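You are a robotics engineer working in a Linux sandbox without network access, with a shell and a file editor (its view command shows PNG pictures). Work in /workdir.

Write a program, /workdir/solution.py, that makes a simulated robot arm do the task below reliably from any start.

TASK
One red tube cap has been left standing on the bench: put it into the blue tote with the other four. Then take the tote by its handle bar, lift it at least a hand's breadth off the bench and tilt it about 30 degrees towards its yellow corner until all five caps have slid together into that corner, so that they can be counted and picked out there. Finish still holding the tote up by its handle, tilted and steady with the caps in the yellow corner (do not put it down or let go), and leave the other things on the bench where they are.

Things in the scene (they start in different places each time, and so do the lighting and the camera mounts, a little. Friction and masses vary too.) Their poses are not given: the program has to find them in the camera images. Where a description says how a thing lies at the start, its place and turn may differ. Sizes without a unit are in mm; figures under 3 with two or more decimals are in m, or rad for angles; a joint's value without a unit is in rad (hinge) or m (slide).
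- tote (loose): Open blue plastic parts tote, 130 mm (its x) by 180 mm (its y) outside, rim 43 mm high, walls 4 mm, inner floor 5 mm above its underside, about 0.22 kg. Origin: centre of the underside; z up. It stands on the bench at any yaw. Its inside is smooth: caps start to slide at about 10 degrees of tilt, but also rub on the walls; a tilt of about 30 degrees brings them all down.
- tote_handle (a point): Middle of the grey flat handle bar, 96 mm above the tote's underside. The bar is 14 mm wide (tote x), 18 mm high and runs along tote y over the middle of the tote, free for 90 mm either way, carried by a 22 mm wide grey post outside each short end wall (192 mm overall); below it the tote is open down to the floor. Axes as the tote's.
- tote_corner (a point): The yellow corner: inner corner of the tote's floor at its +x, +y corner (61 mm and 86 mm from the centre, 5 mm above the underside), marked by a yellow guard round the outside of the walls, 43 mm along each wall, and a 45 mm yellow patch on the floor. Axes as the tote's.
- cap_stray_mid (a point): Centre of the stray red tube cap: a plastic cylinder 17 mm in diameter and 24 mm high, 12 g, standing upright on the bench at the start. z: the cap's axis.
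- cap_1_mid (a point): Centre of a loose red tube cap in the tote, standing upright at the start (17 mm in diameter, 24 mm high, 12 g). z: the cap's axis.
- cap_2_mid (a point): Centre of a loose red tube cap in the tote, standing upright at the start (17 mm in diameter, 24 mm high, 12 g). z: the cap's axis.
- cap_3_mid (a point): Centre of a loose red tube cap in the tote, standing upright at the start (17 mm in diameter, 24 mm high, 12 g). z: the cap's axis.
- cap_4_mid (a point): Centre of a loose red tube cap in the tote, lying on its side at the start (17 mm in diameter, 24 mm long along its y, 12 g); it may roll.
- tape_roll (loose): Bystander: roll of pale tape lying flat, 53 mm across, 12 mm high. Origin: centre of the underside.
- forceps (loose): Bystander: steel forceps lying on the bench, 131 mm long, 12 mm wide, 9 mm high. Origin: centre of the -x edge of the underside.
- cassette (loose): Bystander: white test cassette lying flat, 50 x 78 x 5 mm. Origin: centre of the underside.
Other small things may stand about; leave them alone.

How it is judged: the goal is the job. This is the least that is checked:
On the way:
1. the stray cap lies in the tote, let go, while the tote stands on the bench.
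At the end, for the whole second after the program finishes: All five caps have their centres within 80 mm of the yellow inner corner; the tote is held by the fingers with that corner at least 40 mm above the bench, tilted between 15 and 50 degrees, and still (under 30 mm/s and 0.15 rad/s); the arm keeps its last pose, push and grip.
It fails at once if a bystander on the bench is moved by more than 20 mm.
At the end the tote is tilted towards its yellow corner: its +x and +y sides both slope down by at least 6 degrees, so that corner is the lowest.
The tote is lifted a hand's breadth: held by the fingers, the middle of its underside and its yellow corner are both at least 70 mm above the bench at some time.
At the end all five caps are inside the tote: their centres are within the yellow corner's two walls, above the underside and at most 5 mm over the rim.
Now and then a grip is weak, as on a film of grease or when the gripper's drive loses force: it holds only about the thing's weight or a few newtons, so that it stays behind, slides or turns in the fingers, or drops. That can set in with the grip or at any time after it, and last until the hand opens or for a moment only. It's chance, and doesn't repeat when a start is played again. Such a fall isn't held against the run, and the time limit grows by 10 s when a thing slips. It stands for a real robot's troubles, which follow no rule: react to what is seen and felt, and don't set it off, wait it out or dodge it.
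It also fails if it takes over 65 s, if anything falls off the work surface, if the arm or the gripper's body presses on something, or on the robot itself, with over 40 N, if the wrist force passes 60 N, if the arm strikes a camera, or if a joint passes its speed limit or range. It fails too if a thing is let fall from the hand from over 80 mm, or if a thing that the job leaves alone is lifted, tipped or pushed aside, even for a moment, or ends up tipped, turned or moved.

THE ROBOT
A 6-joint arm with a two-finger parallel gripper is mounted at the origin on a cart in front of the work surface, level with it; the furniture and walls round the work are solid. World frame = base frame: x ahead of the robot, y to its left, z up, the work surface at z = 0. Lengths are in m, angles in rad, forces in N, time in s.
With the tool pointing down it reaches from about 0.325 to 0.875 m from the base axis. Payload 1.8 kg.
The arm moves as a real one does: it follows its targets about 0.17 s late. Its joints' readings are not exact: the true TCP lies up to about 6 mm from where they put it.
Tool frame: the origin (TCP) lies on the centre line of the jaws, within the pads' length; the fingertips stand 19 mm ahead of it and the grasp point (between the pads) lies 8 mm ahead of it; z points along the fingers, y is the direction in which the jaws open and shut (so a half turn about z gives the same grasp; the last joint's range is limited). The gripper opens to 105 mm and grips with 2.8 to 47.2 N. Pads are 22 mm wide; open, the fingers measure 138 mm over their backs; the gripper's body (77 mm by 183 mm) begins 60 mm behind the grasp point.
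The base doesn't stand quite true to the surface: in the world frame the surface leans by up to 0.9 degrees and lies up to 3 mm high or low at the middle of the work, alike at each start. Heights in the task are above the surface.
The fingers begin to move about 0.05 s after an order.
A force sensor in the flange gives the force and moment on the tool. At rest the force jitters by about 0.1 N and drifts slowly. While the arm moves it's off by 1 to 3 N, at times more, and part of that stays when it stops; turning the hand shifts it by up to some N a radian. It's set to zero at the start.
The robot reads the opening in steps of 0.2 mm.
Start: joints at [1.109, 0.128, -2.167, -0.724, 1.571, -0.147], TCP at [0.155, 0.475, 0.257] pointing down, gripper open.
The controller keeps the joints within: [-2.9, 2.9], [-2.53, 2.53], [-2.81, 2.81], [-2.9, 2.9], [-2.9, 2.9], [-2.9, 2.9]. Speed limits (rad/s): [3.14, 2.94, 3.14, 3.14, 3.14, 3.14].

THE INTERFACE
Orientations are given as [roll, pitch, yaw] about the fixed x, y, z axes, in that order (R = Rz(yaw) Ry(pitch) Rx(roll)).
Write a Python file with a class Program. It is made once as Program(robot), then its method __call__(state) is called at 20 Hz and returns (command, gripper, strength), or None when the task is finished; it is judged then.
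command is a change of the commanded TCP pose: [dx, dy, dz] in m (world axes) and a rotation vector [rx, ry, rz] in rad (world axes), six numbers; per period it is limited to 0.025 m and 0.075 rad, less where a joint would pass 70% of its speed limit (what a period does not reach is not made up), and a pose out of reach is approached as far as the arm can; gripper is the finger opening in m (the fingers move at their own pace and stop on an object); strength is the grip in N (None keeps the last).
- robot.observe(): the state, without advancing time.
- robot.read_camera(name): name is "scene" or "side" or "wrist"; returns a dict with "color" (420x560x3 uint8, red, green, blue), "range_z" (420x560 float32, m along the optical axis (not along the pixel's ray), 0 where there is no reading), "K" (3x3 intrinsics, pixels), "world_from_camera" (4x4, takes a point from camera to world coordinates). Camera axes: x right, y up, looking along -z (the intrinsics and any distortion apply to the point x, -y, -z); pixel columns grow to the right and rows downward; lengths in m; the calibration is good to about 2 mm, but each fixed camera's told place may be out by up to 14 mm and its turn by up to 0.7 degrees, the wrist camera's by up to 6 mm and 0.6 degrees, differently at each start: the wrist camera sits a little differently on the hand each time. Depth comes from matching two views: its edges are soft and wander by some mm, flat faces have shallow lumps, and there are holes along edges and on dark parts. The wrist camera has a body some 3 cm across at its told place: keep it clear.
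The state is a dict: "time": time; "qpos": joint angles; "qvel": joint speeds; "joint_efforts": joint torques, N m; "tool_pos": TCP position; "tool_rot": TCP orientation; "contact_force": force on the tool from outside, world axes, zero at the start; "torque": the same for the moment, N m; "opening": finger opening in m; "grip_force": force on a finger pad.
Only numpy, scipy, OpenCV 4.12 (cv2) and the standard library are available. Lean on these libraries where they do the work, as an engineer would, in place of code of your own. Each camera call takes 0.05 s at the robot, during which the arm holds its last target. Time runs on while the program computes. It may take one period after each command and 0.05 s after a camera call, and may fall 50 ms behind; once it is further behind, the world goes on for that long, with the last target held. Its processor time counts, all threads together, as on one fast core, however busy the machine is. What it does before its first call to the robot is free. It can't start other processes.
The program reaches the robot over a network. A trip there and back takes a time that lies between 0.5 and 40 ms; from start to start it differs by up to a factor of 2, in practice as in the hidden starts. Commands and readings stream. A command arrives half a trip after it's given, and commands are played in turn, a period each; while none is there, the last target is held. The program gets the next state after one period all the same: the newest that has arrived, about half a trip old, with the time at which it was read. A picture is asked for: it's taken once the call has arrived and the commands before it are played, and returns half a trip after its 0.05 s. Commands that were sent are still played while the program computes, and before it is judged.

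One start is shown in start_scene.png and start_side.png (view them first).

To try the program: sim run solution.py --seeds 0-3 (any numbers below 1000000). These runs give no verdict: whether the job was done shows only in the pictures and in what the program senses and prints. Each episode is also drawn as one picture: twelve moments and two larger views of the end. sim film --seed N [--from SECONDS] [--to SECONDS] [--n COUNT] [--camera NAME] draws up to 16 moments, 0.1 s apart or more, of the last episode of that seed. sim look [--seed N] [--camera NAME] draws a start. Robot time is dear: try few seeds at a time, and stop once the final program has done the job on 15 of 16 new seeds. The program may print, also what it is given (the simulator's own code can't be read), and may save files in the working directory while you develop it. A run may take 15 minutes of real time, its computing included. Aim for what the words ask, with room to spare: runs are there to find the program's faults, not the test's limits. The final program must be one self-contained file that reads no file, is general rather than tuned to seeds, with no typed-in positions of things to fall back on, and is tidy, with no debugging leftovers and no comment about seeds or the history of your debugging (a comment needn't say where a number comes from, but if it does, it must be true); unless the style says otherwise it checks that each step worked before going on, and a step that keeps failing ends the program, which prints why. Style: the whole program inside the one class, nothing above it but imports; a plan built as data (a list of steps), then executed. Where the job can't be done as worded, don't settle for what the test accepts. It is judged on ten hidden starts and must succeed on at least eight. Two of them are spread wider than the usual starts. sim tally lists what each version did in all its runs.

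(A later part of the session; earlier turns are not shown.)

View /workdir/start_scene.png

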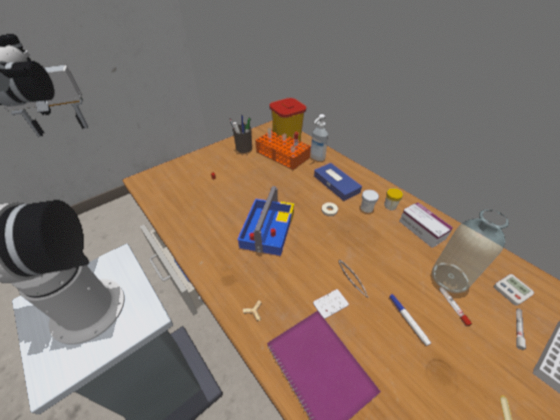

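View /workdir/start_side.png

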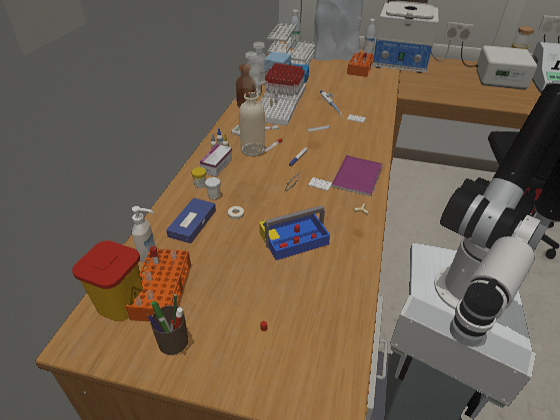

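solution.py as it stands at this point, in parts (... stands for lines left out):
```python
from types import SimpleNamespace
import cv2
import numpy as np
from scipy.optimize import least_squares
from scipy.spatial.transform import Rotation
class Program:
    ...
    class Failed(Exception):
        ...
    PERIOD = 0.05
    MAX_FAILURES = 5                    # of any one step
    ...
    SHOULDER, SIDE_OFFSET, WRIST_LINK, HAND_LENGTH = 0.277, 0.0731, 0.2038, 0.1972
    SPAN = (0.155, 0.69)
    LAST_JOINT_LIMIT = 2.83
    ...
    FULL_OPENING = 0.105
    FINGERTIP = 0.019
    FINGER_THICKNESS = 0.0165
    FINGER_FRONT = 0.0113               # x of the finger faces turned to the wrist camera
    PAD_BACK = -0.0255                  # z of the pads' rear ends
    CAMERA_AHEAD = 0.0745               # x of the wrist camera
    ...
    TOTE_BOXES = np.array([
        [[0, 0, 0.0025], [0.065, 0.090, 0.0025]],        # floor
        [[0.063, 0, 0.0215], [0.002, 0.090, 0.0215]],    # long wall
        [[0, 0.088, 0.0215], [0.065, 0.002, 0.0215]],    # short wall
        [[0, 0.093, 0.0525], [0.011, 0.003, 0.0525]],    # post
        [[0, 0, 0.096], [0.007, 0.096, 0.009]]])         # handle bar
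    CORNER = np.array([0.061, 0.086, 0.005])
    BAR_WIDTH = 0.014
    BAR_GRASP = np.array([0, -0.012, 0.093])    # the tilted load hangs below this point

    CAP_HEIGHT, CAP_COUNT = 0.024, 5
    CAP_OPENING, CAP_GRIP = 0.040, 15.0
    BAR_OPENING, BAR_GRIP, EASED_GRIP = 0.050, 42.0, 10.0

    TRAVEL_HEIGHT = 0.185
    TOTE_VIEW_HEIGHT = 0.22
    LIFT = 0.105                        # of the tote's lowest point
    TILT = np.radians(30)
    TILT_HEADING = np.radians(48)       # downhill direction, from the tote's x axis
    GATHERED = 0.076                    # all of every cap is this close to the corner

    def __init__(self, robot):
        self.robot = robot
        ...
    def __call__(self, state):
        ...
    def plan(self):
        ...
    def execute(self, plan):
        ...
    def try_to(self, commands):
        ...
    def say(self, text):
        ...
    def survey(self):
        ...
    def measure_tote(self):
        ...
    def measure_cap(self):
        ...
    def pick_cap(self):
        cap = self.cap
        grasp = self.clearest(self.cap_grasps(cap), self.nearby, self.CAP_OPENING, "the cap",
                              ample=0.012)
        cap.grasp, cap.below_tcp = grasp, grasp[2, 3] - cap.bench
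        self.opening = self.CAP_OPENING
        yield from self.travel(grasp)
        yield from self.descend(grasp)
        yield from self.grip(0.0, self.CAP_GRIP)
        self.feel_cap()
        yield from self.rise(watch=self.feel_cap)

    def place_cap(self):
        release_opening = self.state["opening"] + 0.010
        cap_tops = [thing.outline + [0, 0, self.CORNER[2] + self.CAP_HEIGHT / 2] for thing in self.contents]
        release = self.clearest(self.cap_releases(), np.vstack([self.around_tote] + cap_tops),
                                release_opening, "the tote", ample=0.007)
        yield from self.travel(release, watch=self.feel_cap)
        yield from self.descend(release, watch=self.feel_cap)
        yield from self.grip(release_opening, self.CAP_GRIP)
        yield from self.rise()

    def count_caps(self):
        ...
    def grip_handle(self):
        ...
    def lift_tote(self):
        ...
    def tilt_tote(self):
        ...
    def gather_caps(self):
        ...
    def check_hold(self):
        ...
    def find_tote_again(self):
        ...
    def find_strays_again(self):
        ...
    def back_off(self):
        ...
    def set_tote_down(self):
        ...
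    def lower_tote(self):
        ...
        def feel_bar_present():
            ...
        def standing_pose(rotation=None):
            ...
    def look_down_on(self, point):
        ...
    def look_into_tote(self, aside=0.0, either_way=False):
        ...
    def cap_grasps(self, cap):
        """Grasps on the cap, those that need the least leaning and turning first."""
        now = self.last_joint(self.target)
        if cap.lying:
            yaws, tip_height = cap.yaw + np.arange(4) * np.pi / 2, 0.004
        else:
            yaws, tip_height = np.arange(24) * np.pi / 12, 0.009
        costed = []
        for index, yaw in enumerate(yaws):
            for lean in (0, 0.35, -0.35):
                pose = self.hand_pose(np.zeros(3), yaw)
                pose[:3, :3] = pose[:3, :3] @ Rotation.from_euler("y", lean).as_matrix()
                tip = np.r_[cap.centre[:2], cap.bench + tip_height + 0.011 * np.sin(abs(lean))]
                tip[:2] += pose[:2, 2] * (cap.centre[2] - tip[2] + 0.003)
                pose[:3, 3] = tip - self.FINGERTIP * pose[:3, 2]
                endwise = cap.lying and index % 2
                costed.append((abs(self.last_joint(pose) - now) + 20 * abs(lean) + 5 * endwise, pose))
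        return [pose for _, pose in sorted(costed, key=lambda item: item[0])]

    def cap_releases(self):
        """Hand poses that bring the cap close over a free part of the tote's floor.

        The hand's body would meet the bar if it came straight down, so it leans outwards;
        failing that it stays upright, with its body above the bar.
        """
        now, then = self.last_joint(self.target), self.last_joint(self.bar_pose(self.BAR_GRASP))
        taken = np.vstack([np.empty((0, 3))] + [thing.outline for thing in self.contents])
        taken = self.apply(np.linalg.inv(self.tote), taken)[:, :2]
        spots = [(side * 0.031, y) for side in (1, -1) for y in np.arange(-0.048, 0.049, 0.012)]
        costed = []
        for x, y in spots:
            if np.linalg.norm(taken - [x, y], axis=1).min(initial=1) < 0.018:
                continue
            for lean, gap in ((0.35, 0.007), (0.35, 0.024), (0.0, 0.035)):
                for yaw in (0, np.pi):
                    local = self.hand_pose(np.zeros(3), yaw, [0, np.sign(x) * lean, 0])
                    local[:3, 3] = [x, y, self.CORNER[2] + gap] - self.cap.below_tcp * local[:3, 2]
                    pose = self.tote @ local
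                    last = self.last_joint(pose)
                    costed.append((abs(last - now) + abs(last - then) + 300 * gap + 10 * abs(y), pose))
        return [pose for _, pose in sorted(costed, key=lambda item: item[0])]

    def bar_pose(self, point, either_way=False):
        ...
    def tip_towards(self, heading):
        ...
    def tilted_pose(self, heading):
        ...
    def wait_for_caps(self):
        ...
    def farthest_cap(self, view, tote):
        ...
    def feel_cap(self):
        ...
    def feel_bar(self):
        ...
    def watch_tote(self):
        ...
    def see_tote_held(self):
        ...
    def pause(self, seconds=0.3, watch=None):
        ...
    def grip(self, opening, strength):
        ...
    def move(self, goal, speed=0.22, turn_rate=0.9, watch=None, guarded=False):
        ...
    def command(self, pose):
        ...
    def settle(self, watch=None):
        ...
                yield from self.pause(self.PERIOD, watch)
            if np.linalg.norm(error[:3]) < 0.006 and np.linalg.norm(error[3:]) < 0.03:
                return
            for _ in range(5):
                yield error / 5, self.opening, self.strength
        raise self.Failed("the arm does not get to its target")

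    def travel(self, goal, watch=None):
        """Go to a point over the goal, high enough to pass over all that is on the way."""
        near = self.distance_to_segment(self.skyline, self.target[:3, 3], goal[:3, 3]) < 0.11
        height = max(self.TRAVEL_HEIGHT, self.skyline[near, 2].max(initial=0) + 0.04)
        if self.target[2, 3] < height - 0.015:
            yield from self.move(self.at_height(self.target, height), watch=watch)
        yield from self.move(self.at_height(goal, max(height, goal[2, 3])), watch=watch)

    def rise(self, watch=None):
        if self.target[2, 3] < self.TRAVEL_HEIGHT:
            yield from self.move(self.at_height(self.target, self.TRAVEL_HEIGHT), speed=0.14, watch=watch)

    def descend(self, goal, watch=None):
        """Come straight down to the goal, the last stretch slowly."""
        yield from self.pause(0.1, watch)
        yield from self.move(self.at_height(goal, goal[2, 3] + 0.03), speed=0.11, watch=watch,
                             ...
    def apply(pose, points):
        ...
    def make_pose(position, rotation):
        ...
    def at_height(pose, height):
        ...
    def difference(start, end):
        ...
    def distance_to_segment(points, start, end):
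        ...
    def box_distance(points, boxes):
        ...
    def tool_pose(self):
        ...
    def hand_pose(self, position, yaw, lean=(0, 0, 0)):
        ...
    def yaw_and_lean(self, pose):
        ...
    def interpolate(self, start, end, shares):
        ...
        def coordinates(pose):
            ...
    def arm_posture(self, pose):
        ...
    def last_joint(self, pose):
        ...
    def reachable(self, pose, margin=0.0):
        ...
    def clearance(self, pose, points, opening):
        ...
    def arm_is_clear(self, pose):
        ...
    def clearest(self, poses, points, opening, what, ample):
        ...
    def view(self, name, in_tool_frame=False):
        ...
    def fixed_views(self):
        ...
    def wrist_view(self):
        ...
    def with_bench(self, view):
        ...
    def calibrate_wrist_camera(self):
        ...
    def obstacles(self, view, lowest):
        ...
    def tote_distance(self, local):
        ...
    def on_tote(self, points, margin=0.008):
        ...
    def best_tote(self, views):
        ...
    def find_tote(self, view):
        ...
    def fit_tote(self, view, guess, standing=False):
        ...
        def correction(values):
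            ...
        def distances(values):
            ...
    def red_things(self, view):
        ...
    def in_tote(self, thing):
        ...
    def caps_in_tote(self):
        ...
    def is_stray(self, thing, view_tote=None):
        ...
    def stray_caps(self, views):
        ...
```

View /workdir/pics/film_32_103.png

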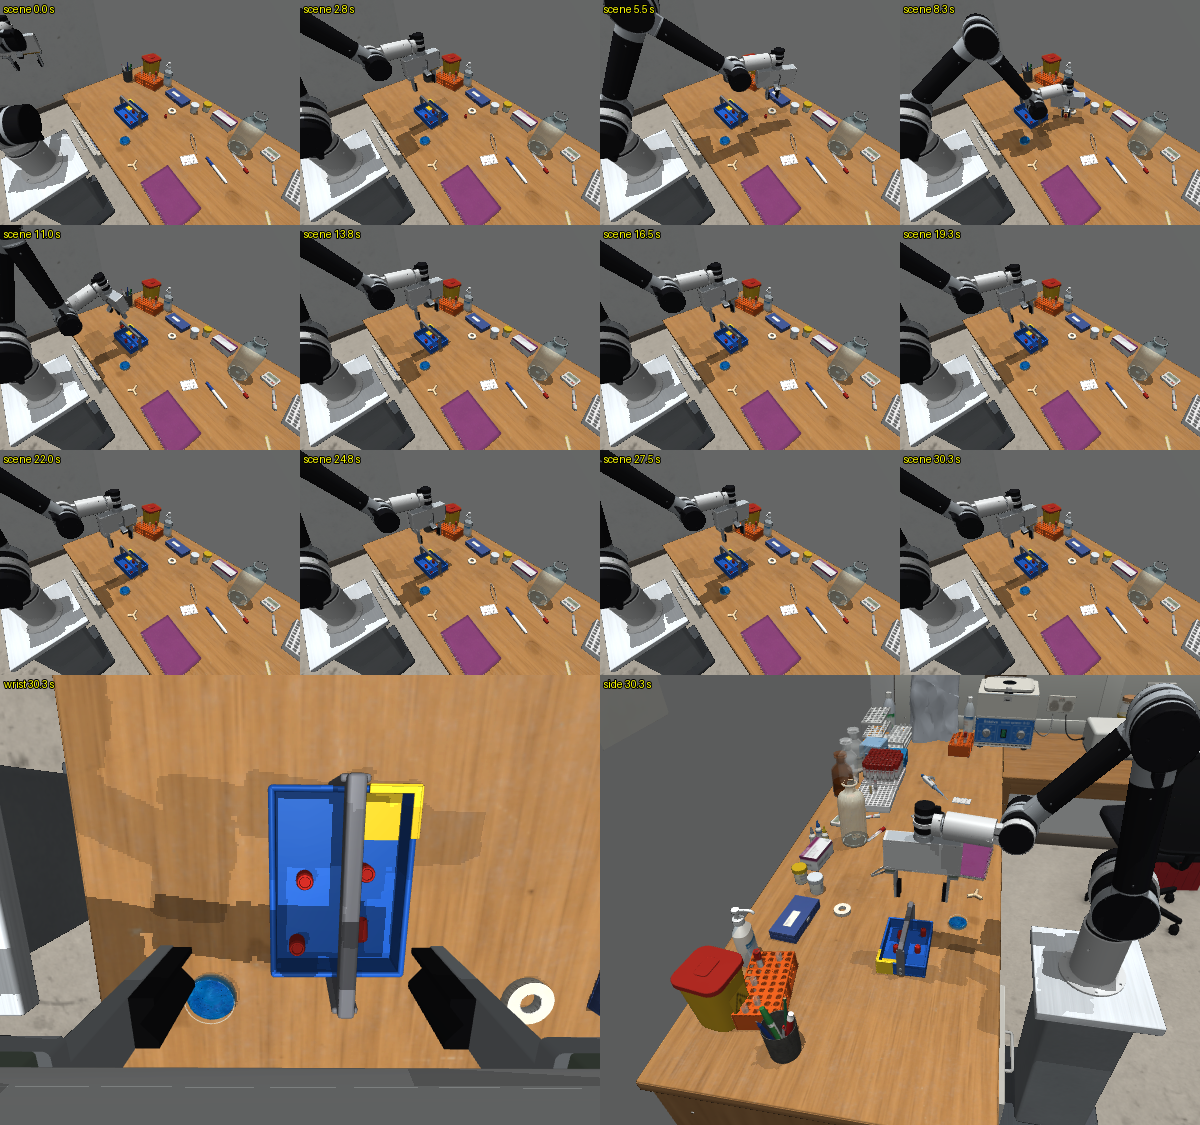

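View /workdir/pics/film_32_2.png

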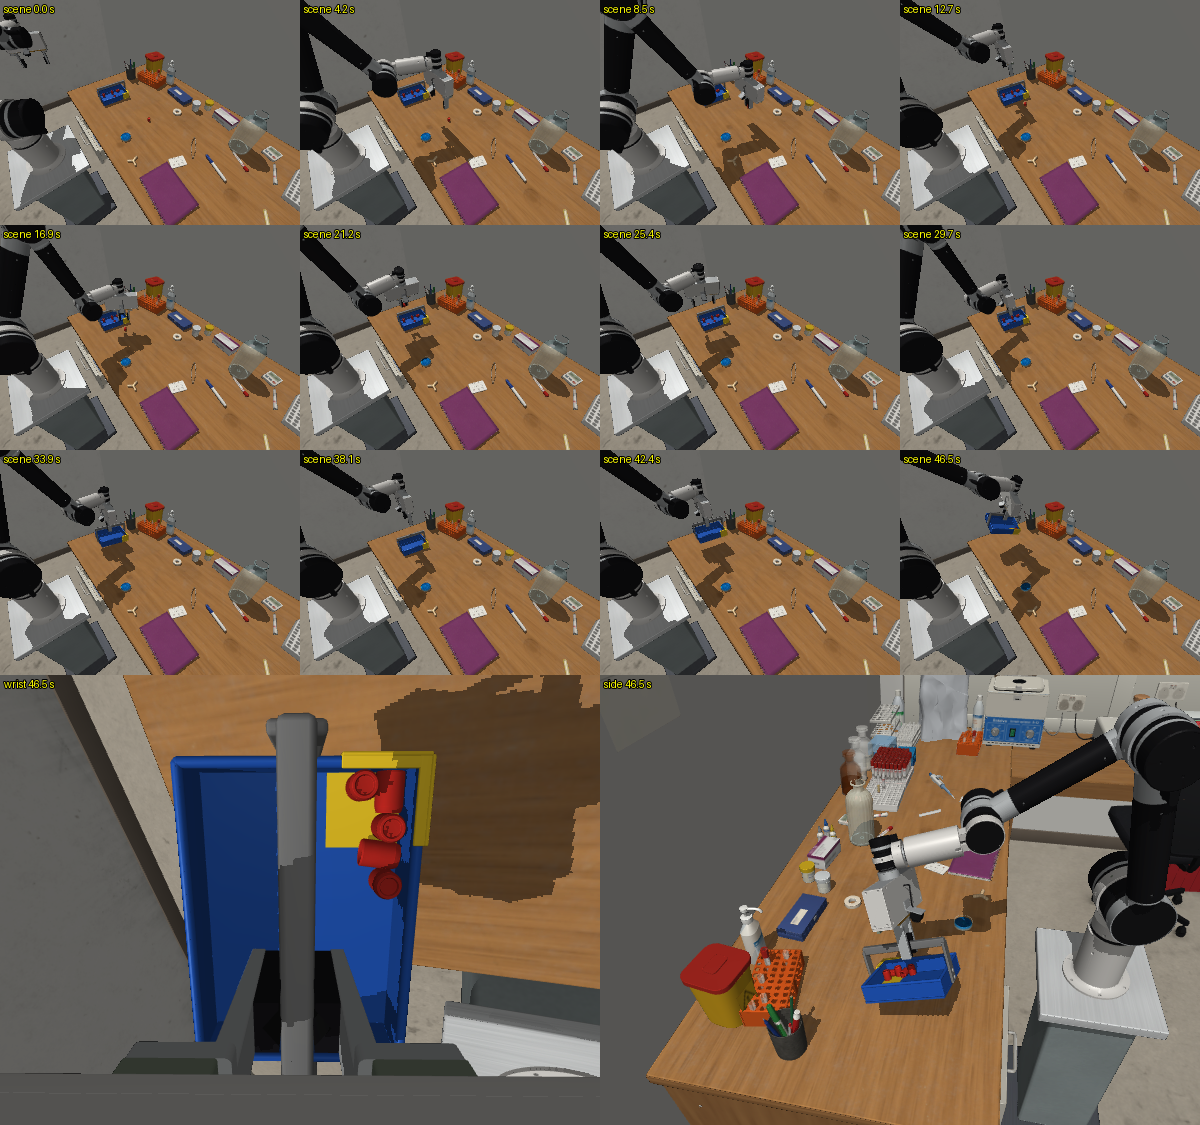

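```bash
cd /workdir; sim film --seed 103 --from 10.8 --to 12.3 --n 16 --camera side
```

View /workdir/pics/part_6_103.png

```text
picture: /workdir/pics/part_6_103.png
```

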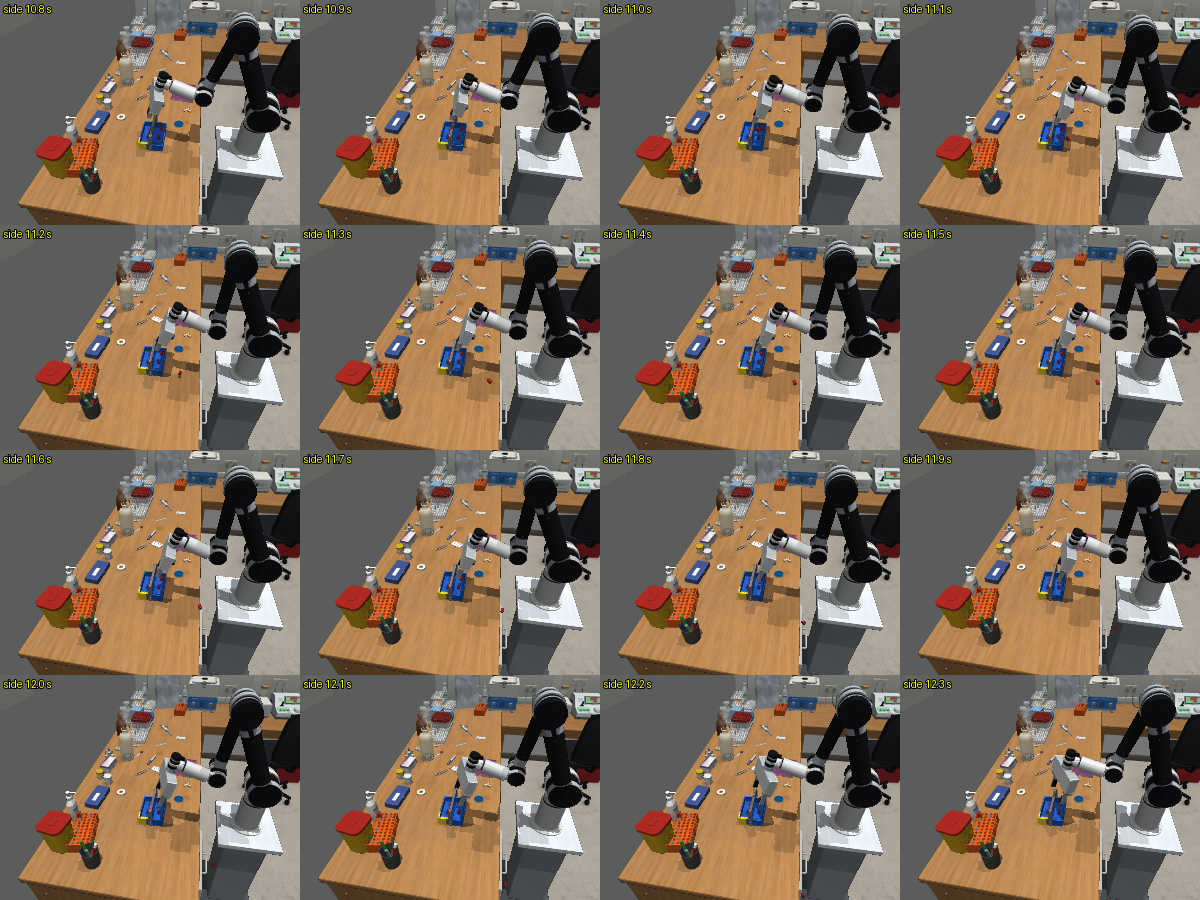

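```bash
cd /workdir; python3 - <<'E'
s=open('solution.py').read()
def rep(a,b,n=1):
    global s
    assert s.count(a)==n,a
    s=s.replace(a,b)
rep("    TOTE_VIEW_HEIGHT = 0.22\n","    CARRY_HEIGHT = 0.15                 # lower with the cap, in case it drops\n    TOTE_VIEW_HEIGHT = 0.22\n")
rep("self.rise(watch=self.feel_cap)","self.rise(self.CARRY_HEIGHT, watch=self.feel_cap)")
rep("self.travel(release, watch=self.feel_cap)","self.travel(release, self.CARRY_HEIGHT, speed=0.16, watch=self.feel_cap)")
rep("def travel(self, goal, watch=None):","def travel(self, goal, lowest=TRAVEL_HEIGHT, speed=0.22, watch=None):")
rep("max(self.TRAVEL_HEIGHT, self.skyline[near, 2].max(initial=0) + 0.04)","max(lowest, self.skyline[near, 2].max(initial=0) + 0.05)")
rep("max(height, goal[2, 3])), watch=watch)","max(height, goal[2, 3])), speed, watch=watch)")
rep('''    def rise(self, watch=None):
        if self.target[2, 3] < self.TRAVEL_HEIGHT:
            yield from self.move(self.at_height(self.target, self.TRAVEL_HEIGHT), speed=0.14, watch=watch)''','''    def rise(self, height=TRAVEL_HEIGHT, watch=None):
        if self.target[2, 3] < height:
            yield from self.move(self.at_height(self.target, height), speed=0.14, watch=watch)''')
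rep('''        failing that it stays upright, with its body above the bar.
''','''        failing that it stays upright, with its body above the bar. The side of the bar that
        the cap comes from is preferred.
''')
rep('''        costed = []
        for x, y in spots:''','''        comes_from = self.apply(np.linalg.inv(self.tote), self.cap.centre)[0]
        costed = []
        for x, y in spots:''')
rep('''                    costed.append((abs(last - now) + abs(last - then) + 300 * gap + 10 * abs(y), pose))''','''                    turning, crossing = abs(last - now) + abs(last - then), x * comes_from < 0
                    costed.append((turning + 3 * crossing + 300 * gap + 10 * abs(y), pose))''')
open('solution.py','w').write(s)
E
sim run solution.py --seeds 200-207 | grep -v ': done'
```

```text
seed 200: ran (25.07 s)
  peaks (forces smoothed over 0.04 s; joint_speed as a share of its limit): {'wrist_N': 3.92, 'joint_speed': 0.46}
  printed:
      3.1 s  4 caps in the tote
     23.4 s  the caps reach 57 mm from the corner
     23.8 s  tilt 29 deg (x 20, y 21), corner 114 mm up
seed 201: ran (28.03 s)
  peaks (forces smoothed over 0.04 s; joint_speed as a share of its limit): {'wrist_N': 3.48, 'joint_speed': 0.43}
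  printed:
      4.1 s  4 caps in the tote
     26.4 s  the caps reach 67 mm from the corner
     26.7 s  tilt 30 deg (x 19, y 22), corner 114 mm up
seed 202: ran (25.17 s)
  peaks (forces smoothed over 0.04 s; joint_speed as a share of its limit): {'wrist_N': 3.24, 'joint_speed': 0.47}
  printed:
      3.0 s  4 caps in the tote
     23.5 s  the caps reach 57 mm from the corner
     23.9 s  tilt 30 deg (x 18, y 22), corner 113 mm up
seed 203: ran (26.23 s)
  peaks (forces smoothed over 0.04 s; joint_speed as a share of its limit): {'wrist_N': 3.7, 'joint_speed': 0.46}
  printed:
      3.3 s  4 caps in the tote
     24.6 s  the caps reach 57 mm from the corner
     24.9 s  tilt 30 deg (x 19, y 22), corner 114 mm up
seed 204: ran (25.48 s)
  peaks (forces smoothed over 0.04 s; joint_speed as a share of its limit): {'wrist_N': 4.6, 'joint_speed': 0.46}
  printed:
      2.7 s  4 caps in the tote
     23.8 s  the caps reach 66 mm from the corner
     24.2 s  tilt 30 deg (x 18, y 23), corner 113 mm up
seed 205: ran (25.98 s)
  peaks (forces smoothed over 0.04 s; joint_speed as a share of its limit): {'wrist_N': 4.1, 'joint_speed': 0.46}
  printed:
      2.6 s  4 caps in the tote
     24.2 s  the caps reach 65 mm from the corner
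     24.7 s  tilt 30 deg (x 20, y 21), corner 109 mm up
seed 206: ran (25.59 s)
  peaks (forces smoothed over 0.04 s; joint_speed as a share of its limit): {'wrist_N': 3.03, 'joint_speed': 0.45}
  printed:
      2.7 s  4 caps in the tote
     23.9 s  the caps reach 60 mm from the corner
     24.3 s  tilt 30 deg (x 19, y 22), corner 113 mm up
seed 207: ran (25.63 s)
  peaks (forces smoothed over 0.04 s; joint_speed as a share of its limit): {'wrist_N': 4.22, 'joint_speed': 0.4}
  printed:
      3.9 s  4 caps in the tote
     24.0 s  the caps reach 53 mm from the corner
     24.3 s  tilt 30 deg (x 19, y 22), corner 114 mm up
seed 200 drawn, picture: /workdir/pics/film_40_200.png
seed 201 drawn, picture: /workdir/pics/film_40_201.png
seed 202 drawn, picture: /workdir/pics/film_40_202.png
seed 203 drawn, picture: /workdir/pics/film_40_203.png
seed 204 drawn, picture: /workdir/pics/film_40_204.png
seed 205 drawn, picture: /workdir/pics/film_40_205.png
seed 206 drawn, picture: /workdir/pics/film_40_206.png
seed 207 drawn, picture: /workdir/pics/film_40_207.png
8 run
```

```bash
cd /workdir; sim run solution.py --seeds 208-215 | grep -v ': done'; python3 - <<'E'
import cv2,glob,numpy as np
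for k,rg in enumerate((range(200,208),range(208,216))):
    ims=[]
    for s in rg:
        im=cv2.imread(glob.glob(f'pics/film_*_{s}.png')[-1])[675:]
        im=cv2.resize(im,None,fx=.75,fy=.75,interpolation=cv2.INTER_AREA); cv2.putText(im,str(s),(5,40),0,.8,(255,255,255),2); ims.append(im)
    cv2.imwrite(f'dev/end{k}.png',np.vstack([np.hstack(ims[i:i+2]) for i in range(0,8,2)]))
E
```

View /workdir/dev/end0.png

View /workdir/dev/end1.png

```text
seed 208: ran (35.24 s)
  peaks (forces smoothed over 0.04 s; joint_speed as a share of its limit): {'wrist_N': 18.56, 'joint_speed': 0.45}
  printed:
      3.1 s  4 caps in the tote
     22.3 s  tilt tote: the tote has slipped in the fingers
     24.6 s  while recovering: the hand met resistance
     33.6 s  the caps reach 70 mm from the corner
     33.9 s  tilt 29 deg (x 18, y 22), corner 113 mm up
seed 209: ran (32.53 s)
  peaks (forces smoothed over 0.04 s; joint_speed as a share of its limit): {'wrist_N': 3.72, 'joint_speed': 0.52}
  printed:
      3.8 s  4 caps in the tote
     21.2 s  lift tote: the grip has lost its force
     30.9 s  the caps reach 56 mm from the corner
     31.2 s  tilt 30 deg (x 20, y 21), corner 113 mm up
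seed 210: ran (26.03 s)
  peaks (forces smoothed over 0.04 s; joint_speed as a share of its limit): {'wrist_N': 4.03, 'joint_speed': 0.44}
  printed:
      3.6 s  4 caps in the tote
     24.4 s  the caps reach 71 mm from the corner
     24.7 s  tilt 28 deg (x 18, y 21), corner 113 mm up
seed 211: ran (25.32 s)
  peaks (forces smoothed over 0.04 s; joint_speed as a share of its limit): {'wrist_N': 4.16, 'joint_speed': 0.43}
  printed:
      3.4 s  4 caps in the tote
     23.7 s  the caps reach 52 mm from the corner
     24.0 s  tilt 29 deg (x 18, y 22), corner 113 mm up
seed 212: ran (26.07 s)
  peaks (forces smoothed over 0.04 s; joint_speed as a share of its limit): {'wrist_N': 3.62, 'joint_speed': 0.46}
  printed:
      4.2 s  4 caps in the tote
     24.4 s  the caps reach 57 mm from the corner
     24.8 s  tilt 32 deg (x 18, y 25), corner 110 mm up
seed 213: ran (29.03 s)
  peaks (forces smoothed over 0.04 s; joint_speed as a share of its limit): {'wrist_N': 8.55, 'joint_speed': 0.37}
  printed:
      4.2 s  4 caps in the tote
     27.4 s  the caps reach 65 mm from the corner
     27.7 s  tilt 29 deg (x 18, y 22), corner 114 mm up
seed 214: ran (25.49 s)
  peaks (forces smoothed over 0.04 s; joint_speed as a share of its limit): {'wrist_N': 3.09, 'joint_speed': 0.47}
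  printed:
      2.6 s  4 caps in the tote
     23.8 s  the caps reach 52 mm from the corner
     24.2 s  tilt 30 deg (x 18, y 23), corner 114 mm up
seed 215: ran (25.12 s)
  peaks (forces smoothed over 0.04 s; joint_speed as a share of its limit): {'wrist_N': 3.28, 'joint_speed': 0.43}
  printed:
      3.2 s  4 caps in the tote
     23.5 s  the caps reach 57 mm from the corner
     23.8 s  tilt 29 deg (x 18, y 22), corner 114 mm up
seed 208 drawn, picture: /workdir/pics/film_48_208.png
seed 209 drawn, picture: /workdir/pics/film_48_209.png
seed 210 drawn, picture: /workdir/pics/film_48_210.png
seed 211 drawn, picture: /workdir/pics/film_48_211.png
seed 212 drawn, picture: /workdir/pics/film_48_212.png
seed 213 drawn, picture: /workdir/pics/film_48_213.png
seed 214 drawn, picture: /workdir/pics/film_48_214.png
seed 215 drawn, picture: /workdir/pics/film_48_215.png
8 run
```

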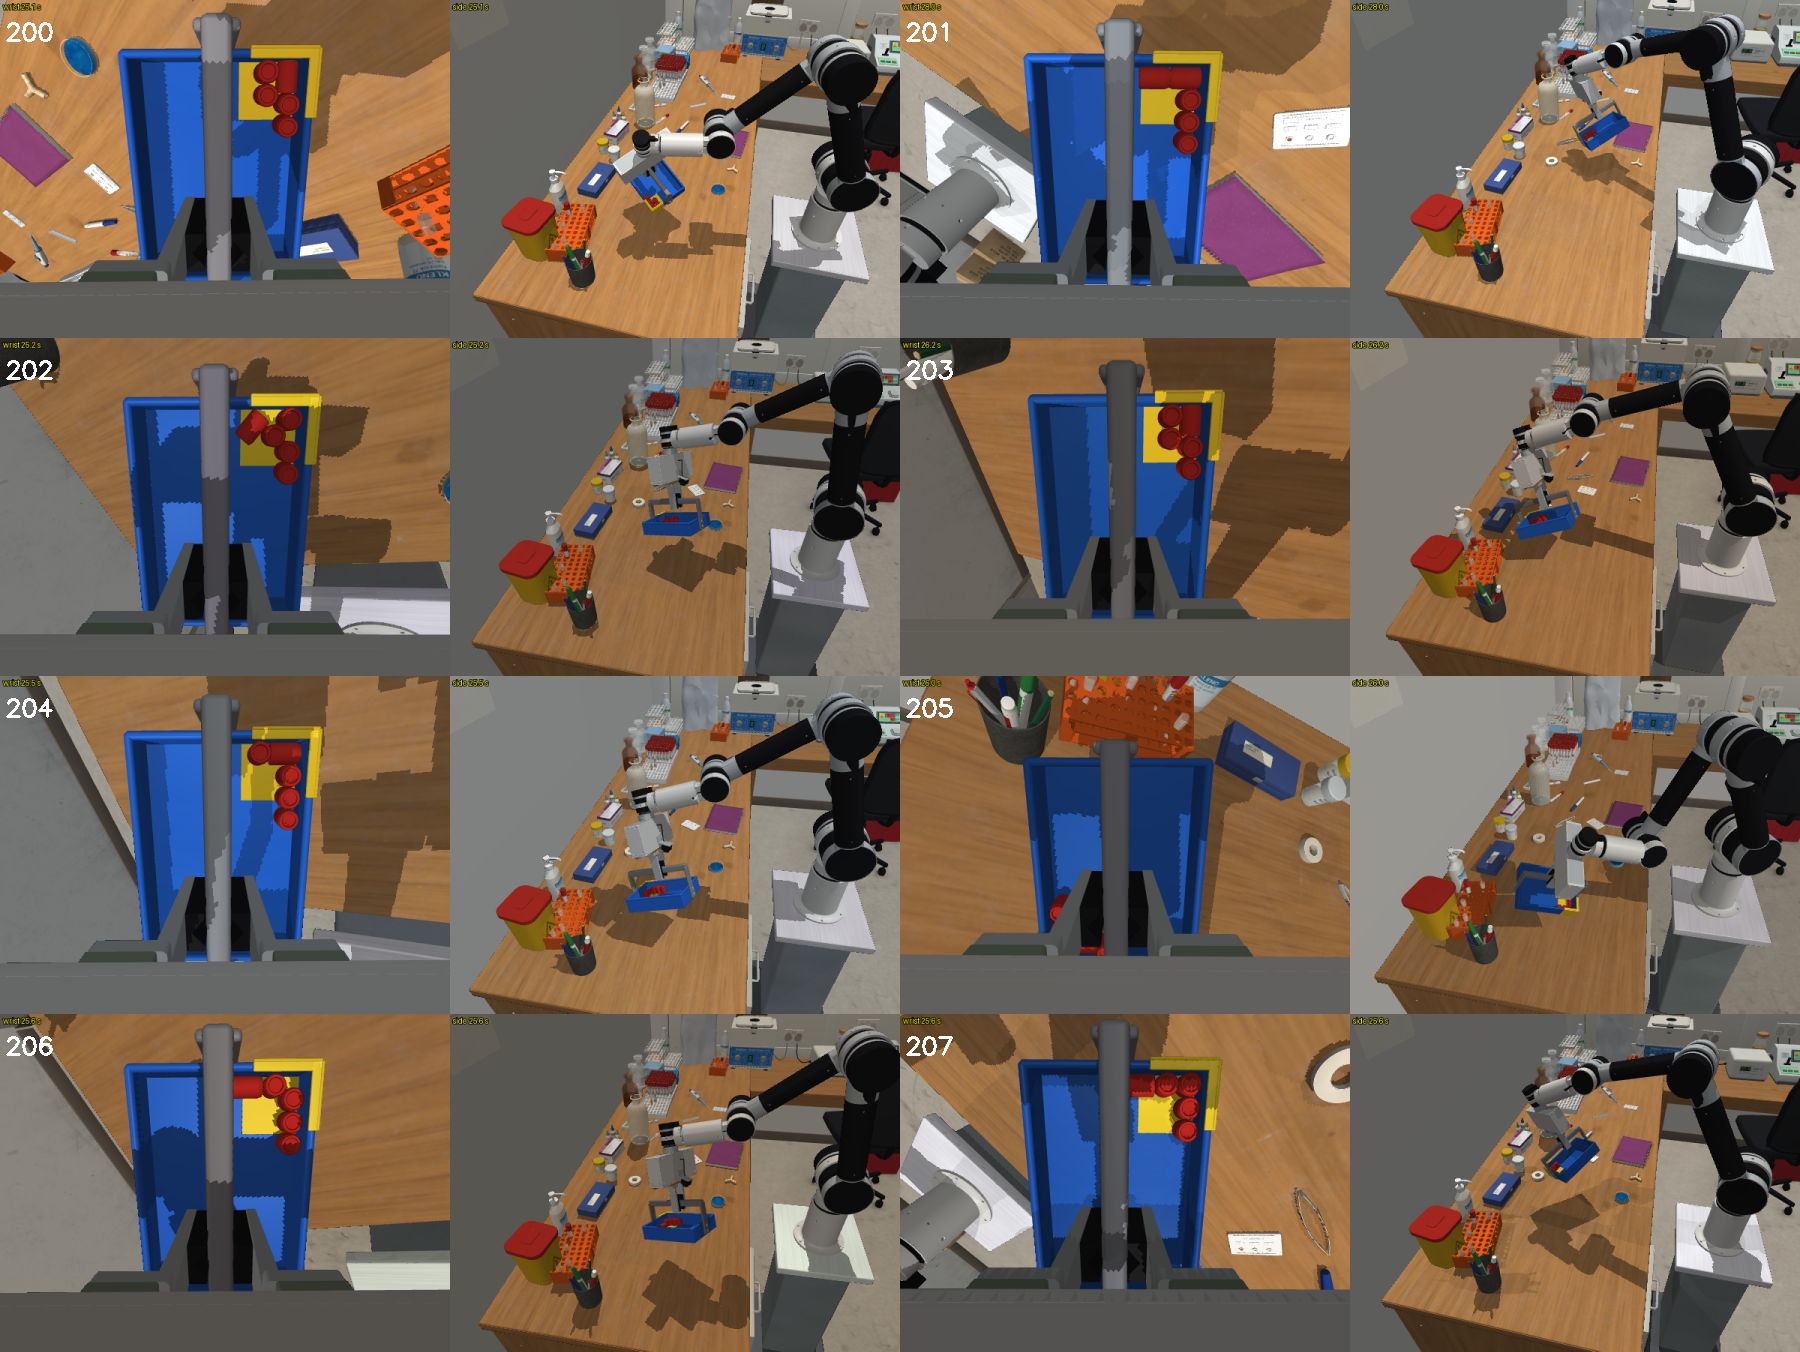

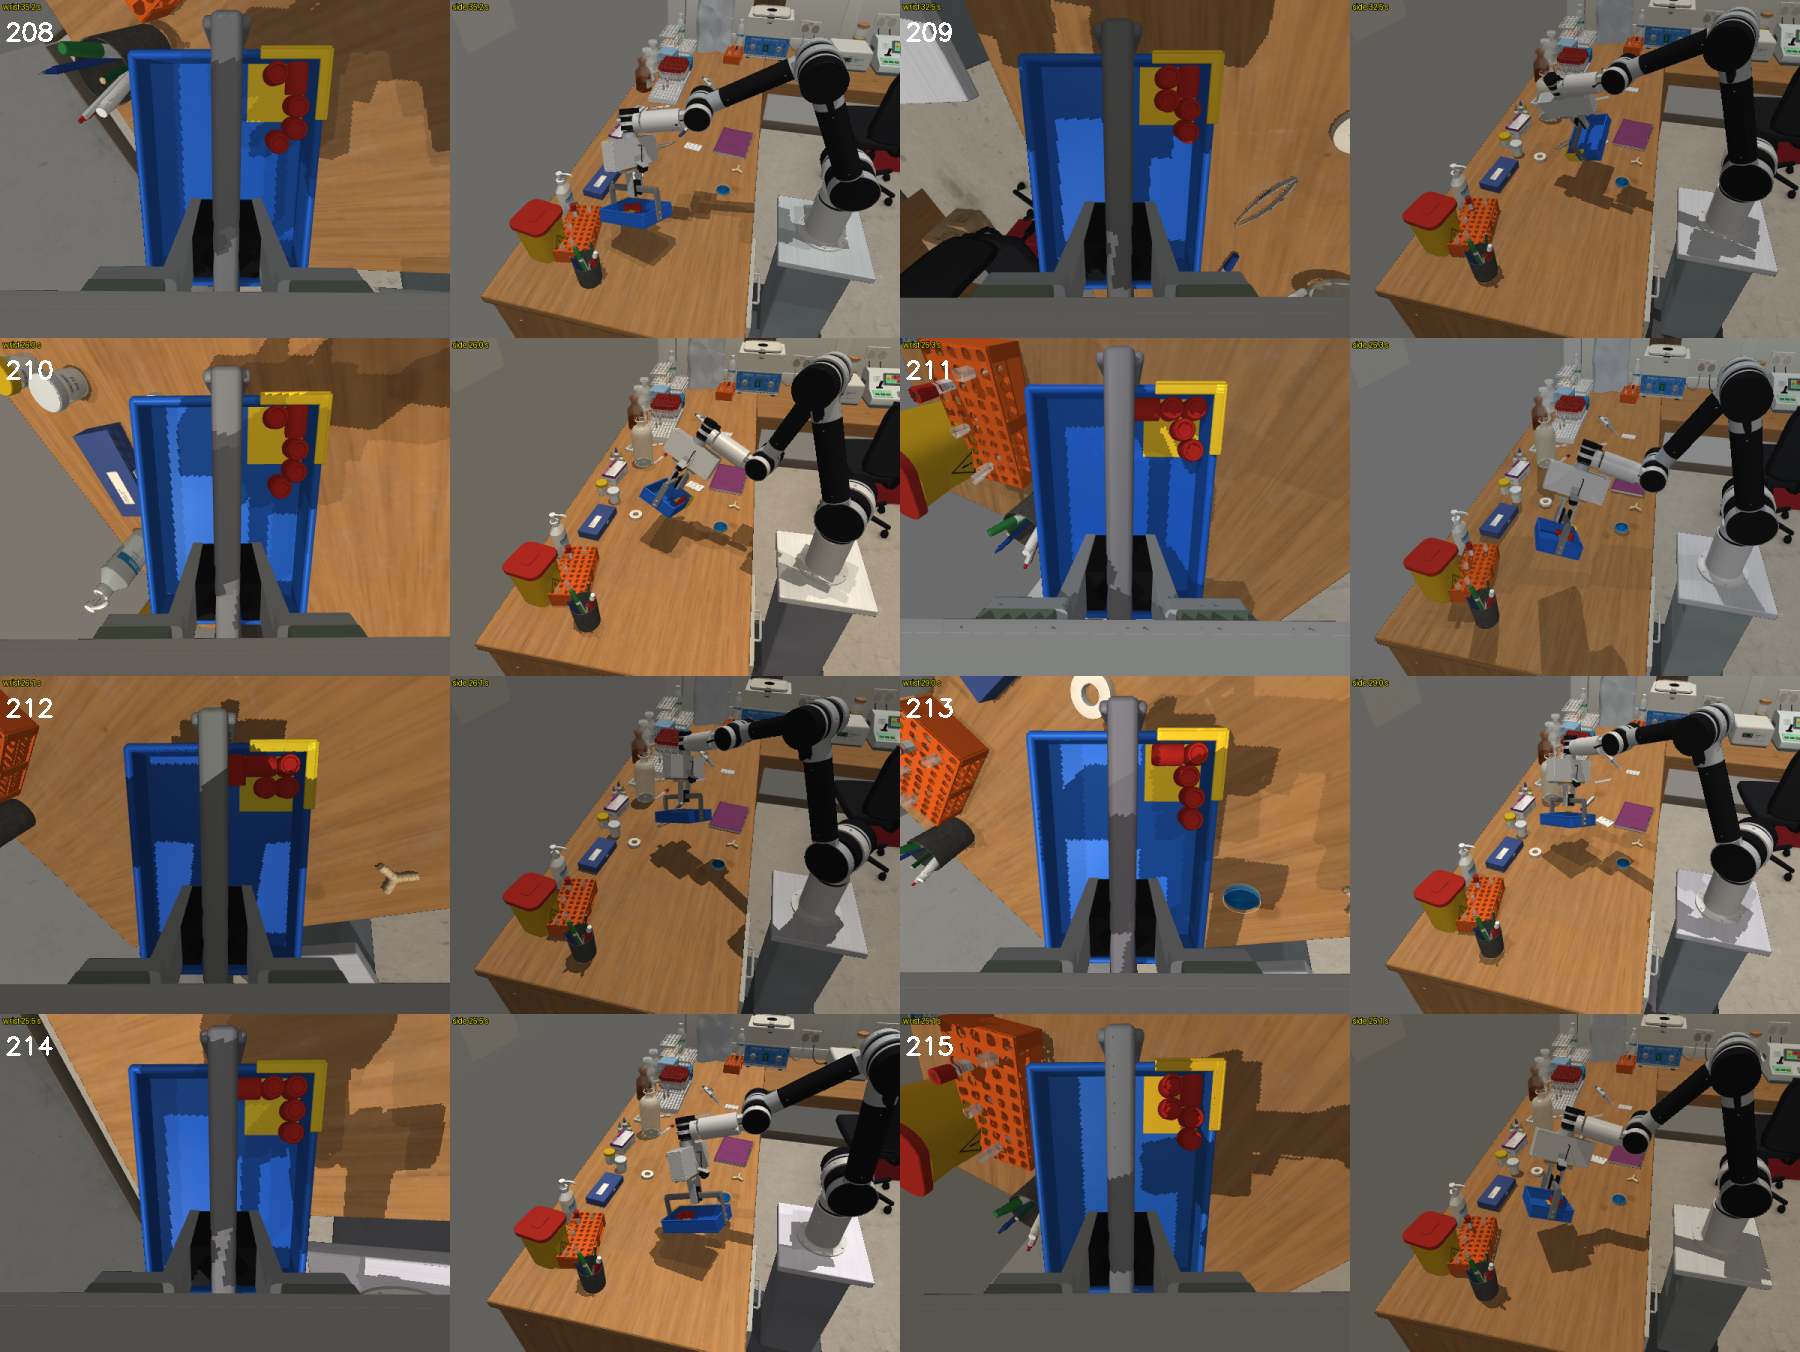

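```bash
cd /workdir; sim film --seed 213 --from 7.5 --to 23 --n 16 --camera wrist; sim tally; grep -n -i -E "seed|debug|open\(|pickle" solution.py; head -9 solution.py; rm -rf dev/data m.png m2.png __pycache__
```

View /workdir/pics/part_7_213.png

```text
picture: /workdir/pics/part_7_213.png
version 1, dev/probe.py: 1 runs, on seeds 2; peak wrist force 1 N, highest fall 0 mm, largest shift of a thing to be left alone 0 mm
version 2, dev/probe2.py: 8 runs, on seeds 0-1,3-8; peak wrist force 0 N, highest fall 0 mm, largest shift of a thing to be left alone 0 mm
version 3, dev/dbg.py: 2 runs, on seeds 0-1; peak wrist force 4 N, highest fall 2 mm, largest shift of a thing to be left alone 0 mm
version 4, dev/dbg.py: 6 runs, on seeds 2-7; peak wrist force 6 N, highest fall 10 mm, largest shift of a thing to be left alone 0 mm
version 5, dev/dbg.py: 3 runs, on seeds 2,4,7; peak wrist force 4 N, highest fall 140 mm, largest shift of a thing to be left alone 0 mm
version 6, dev/dbg.py: 2 runs, on seeds 3,6; peak wrist force 4 N, highest fall 2 mm, largest shift of a thing to be left alone 0 mm
version 7, dev/dbg.py: 2 runs, on seeds 2,8; peak wrist force 6 N, highest fall 4 mm, largest shift of a thing to be left alone 0 mm
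version 8, solution.py: 6 runs, on seeds 100-105; peak wrist force 43 N, highest fall 10 mm, largest shift of a thing to be left alone 0 mm
version 9, dev/dbg.py: 2 runs, on seeds 2,103; peak wrist force 4 N, highest fall 372 mm, largest shift of a thing to be left alone 0 mm
version 10, solution.py as it stands: 16 runs, on seeds 200-215; peak wrist force 19 N, highest fall 14 mm, largest shift of a thing to be left alone 0 mm
from types import SimpleNamespace

import cv2
import numpy as np
from scipy.optimize import least_squares
from scipy.spatial.transform import Rotation


class Program:
```

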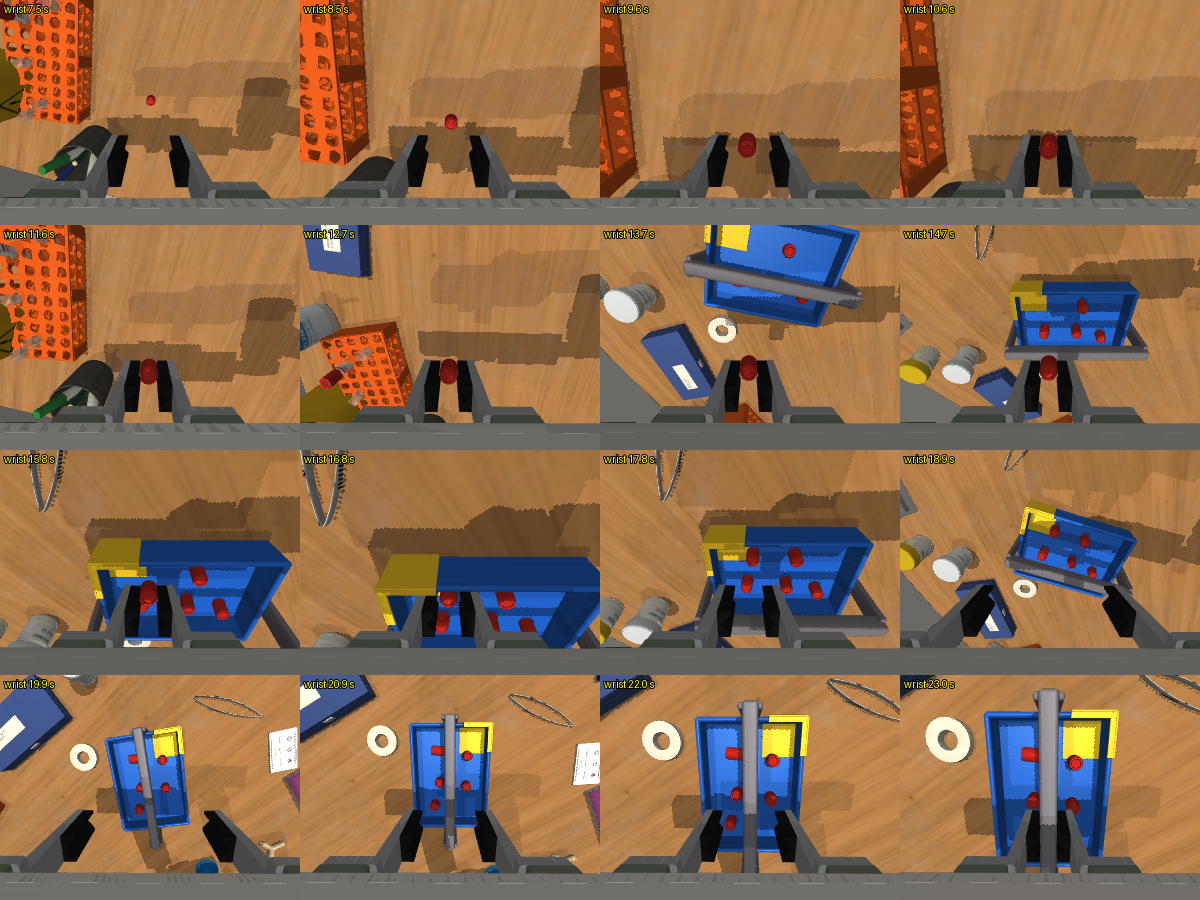

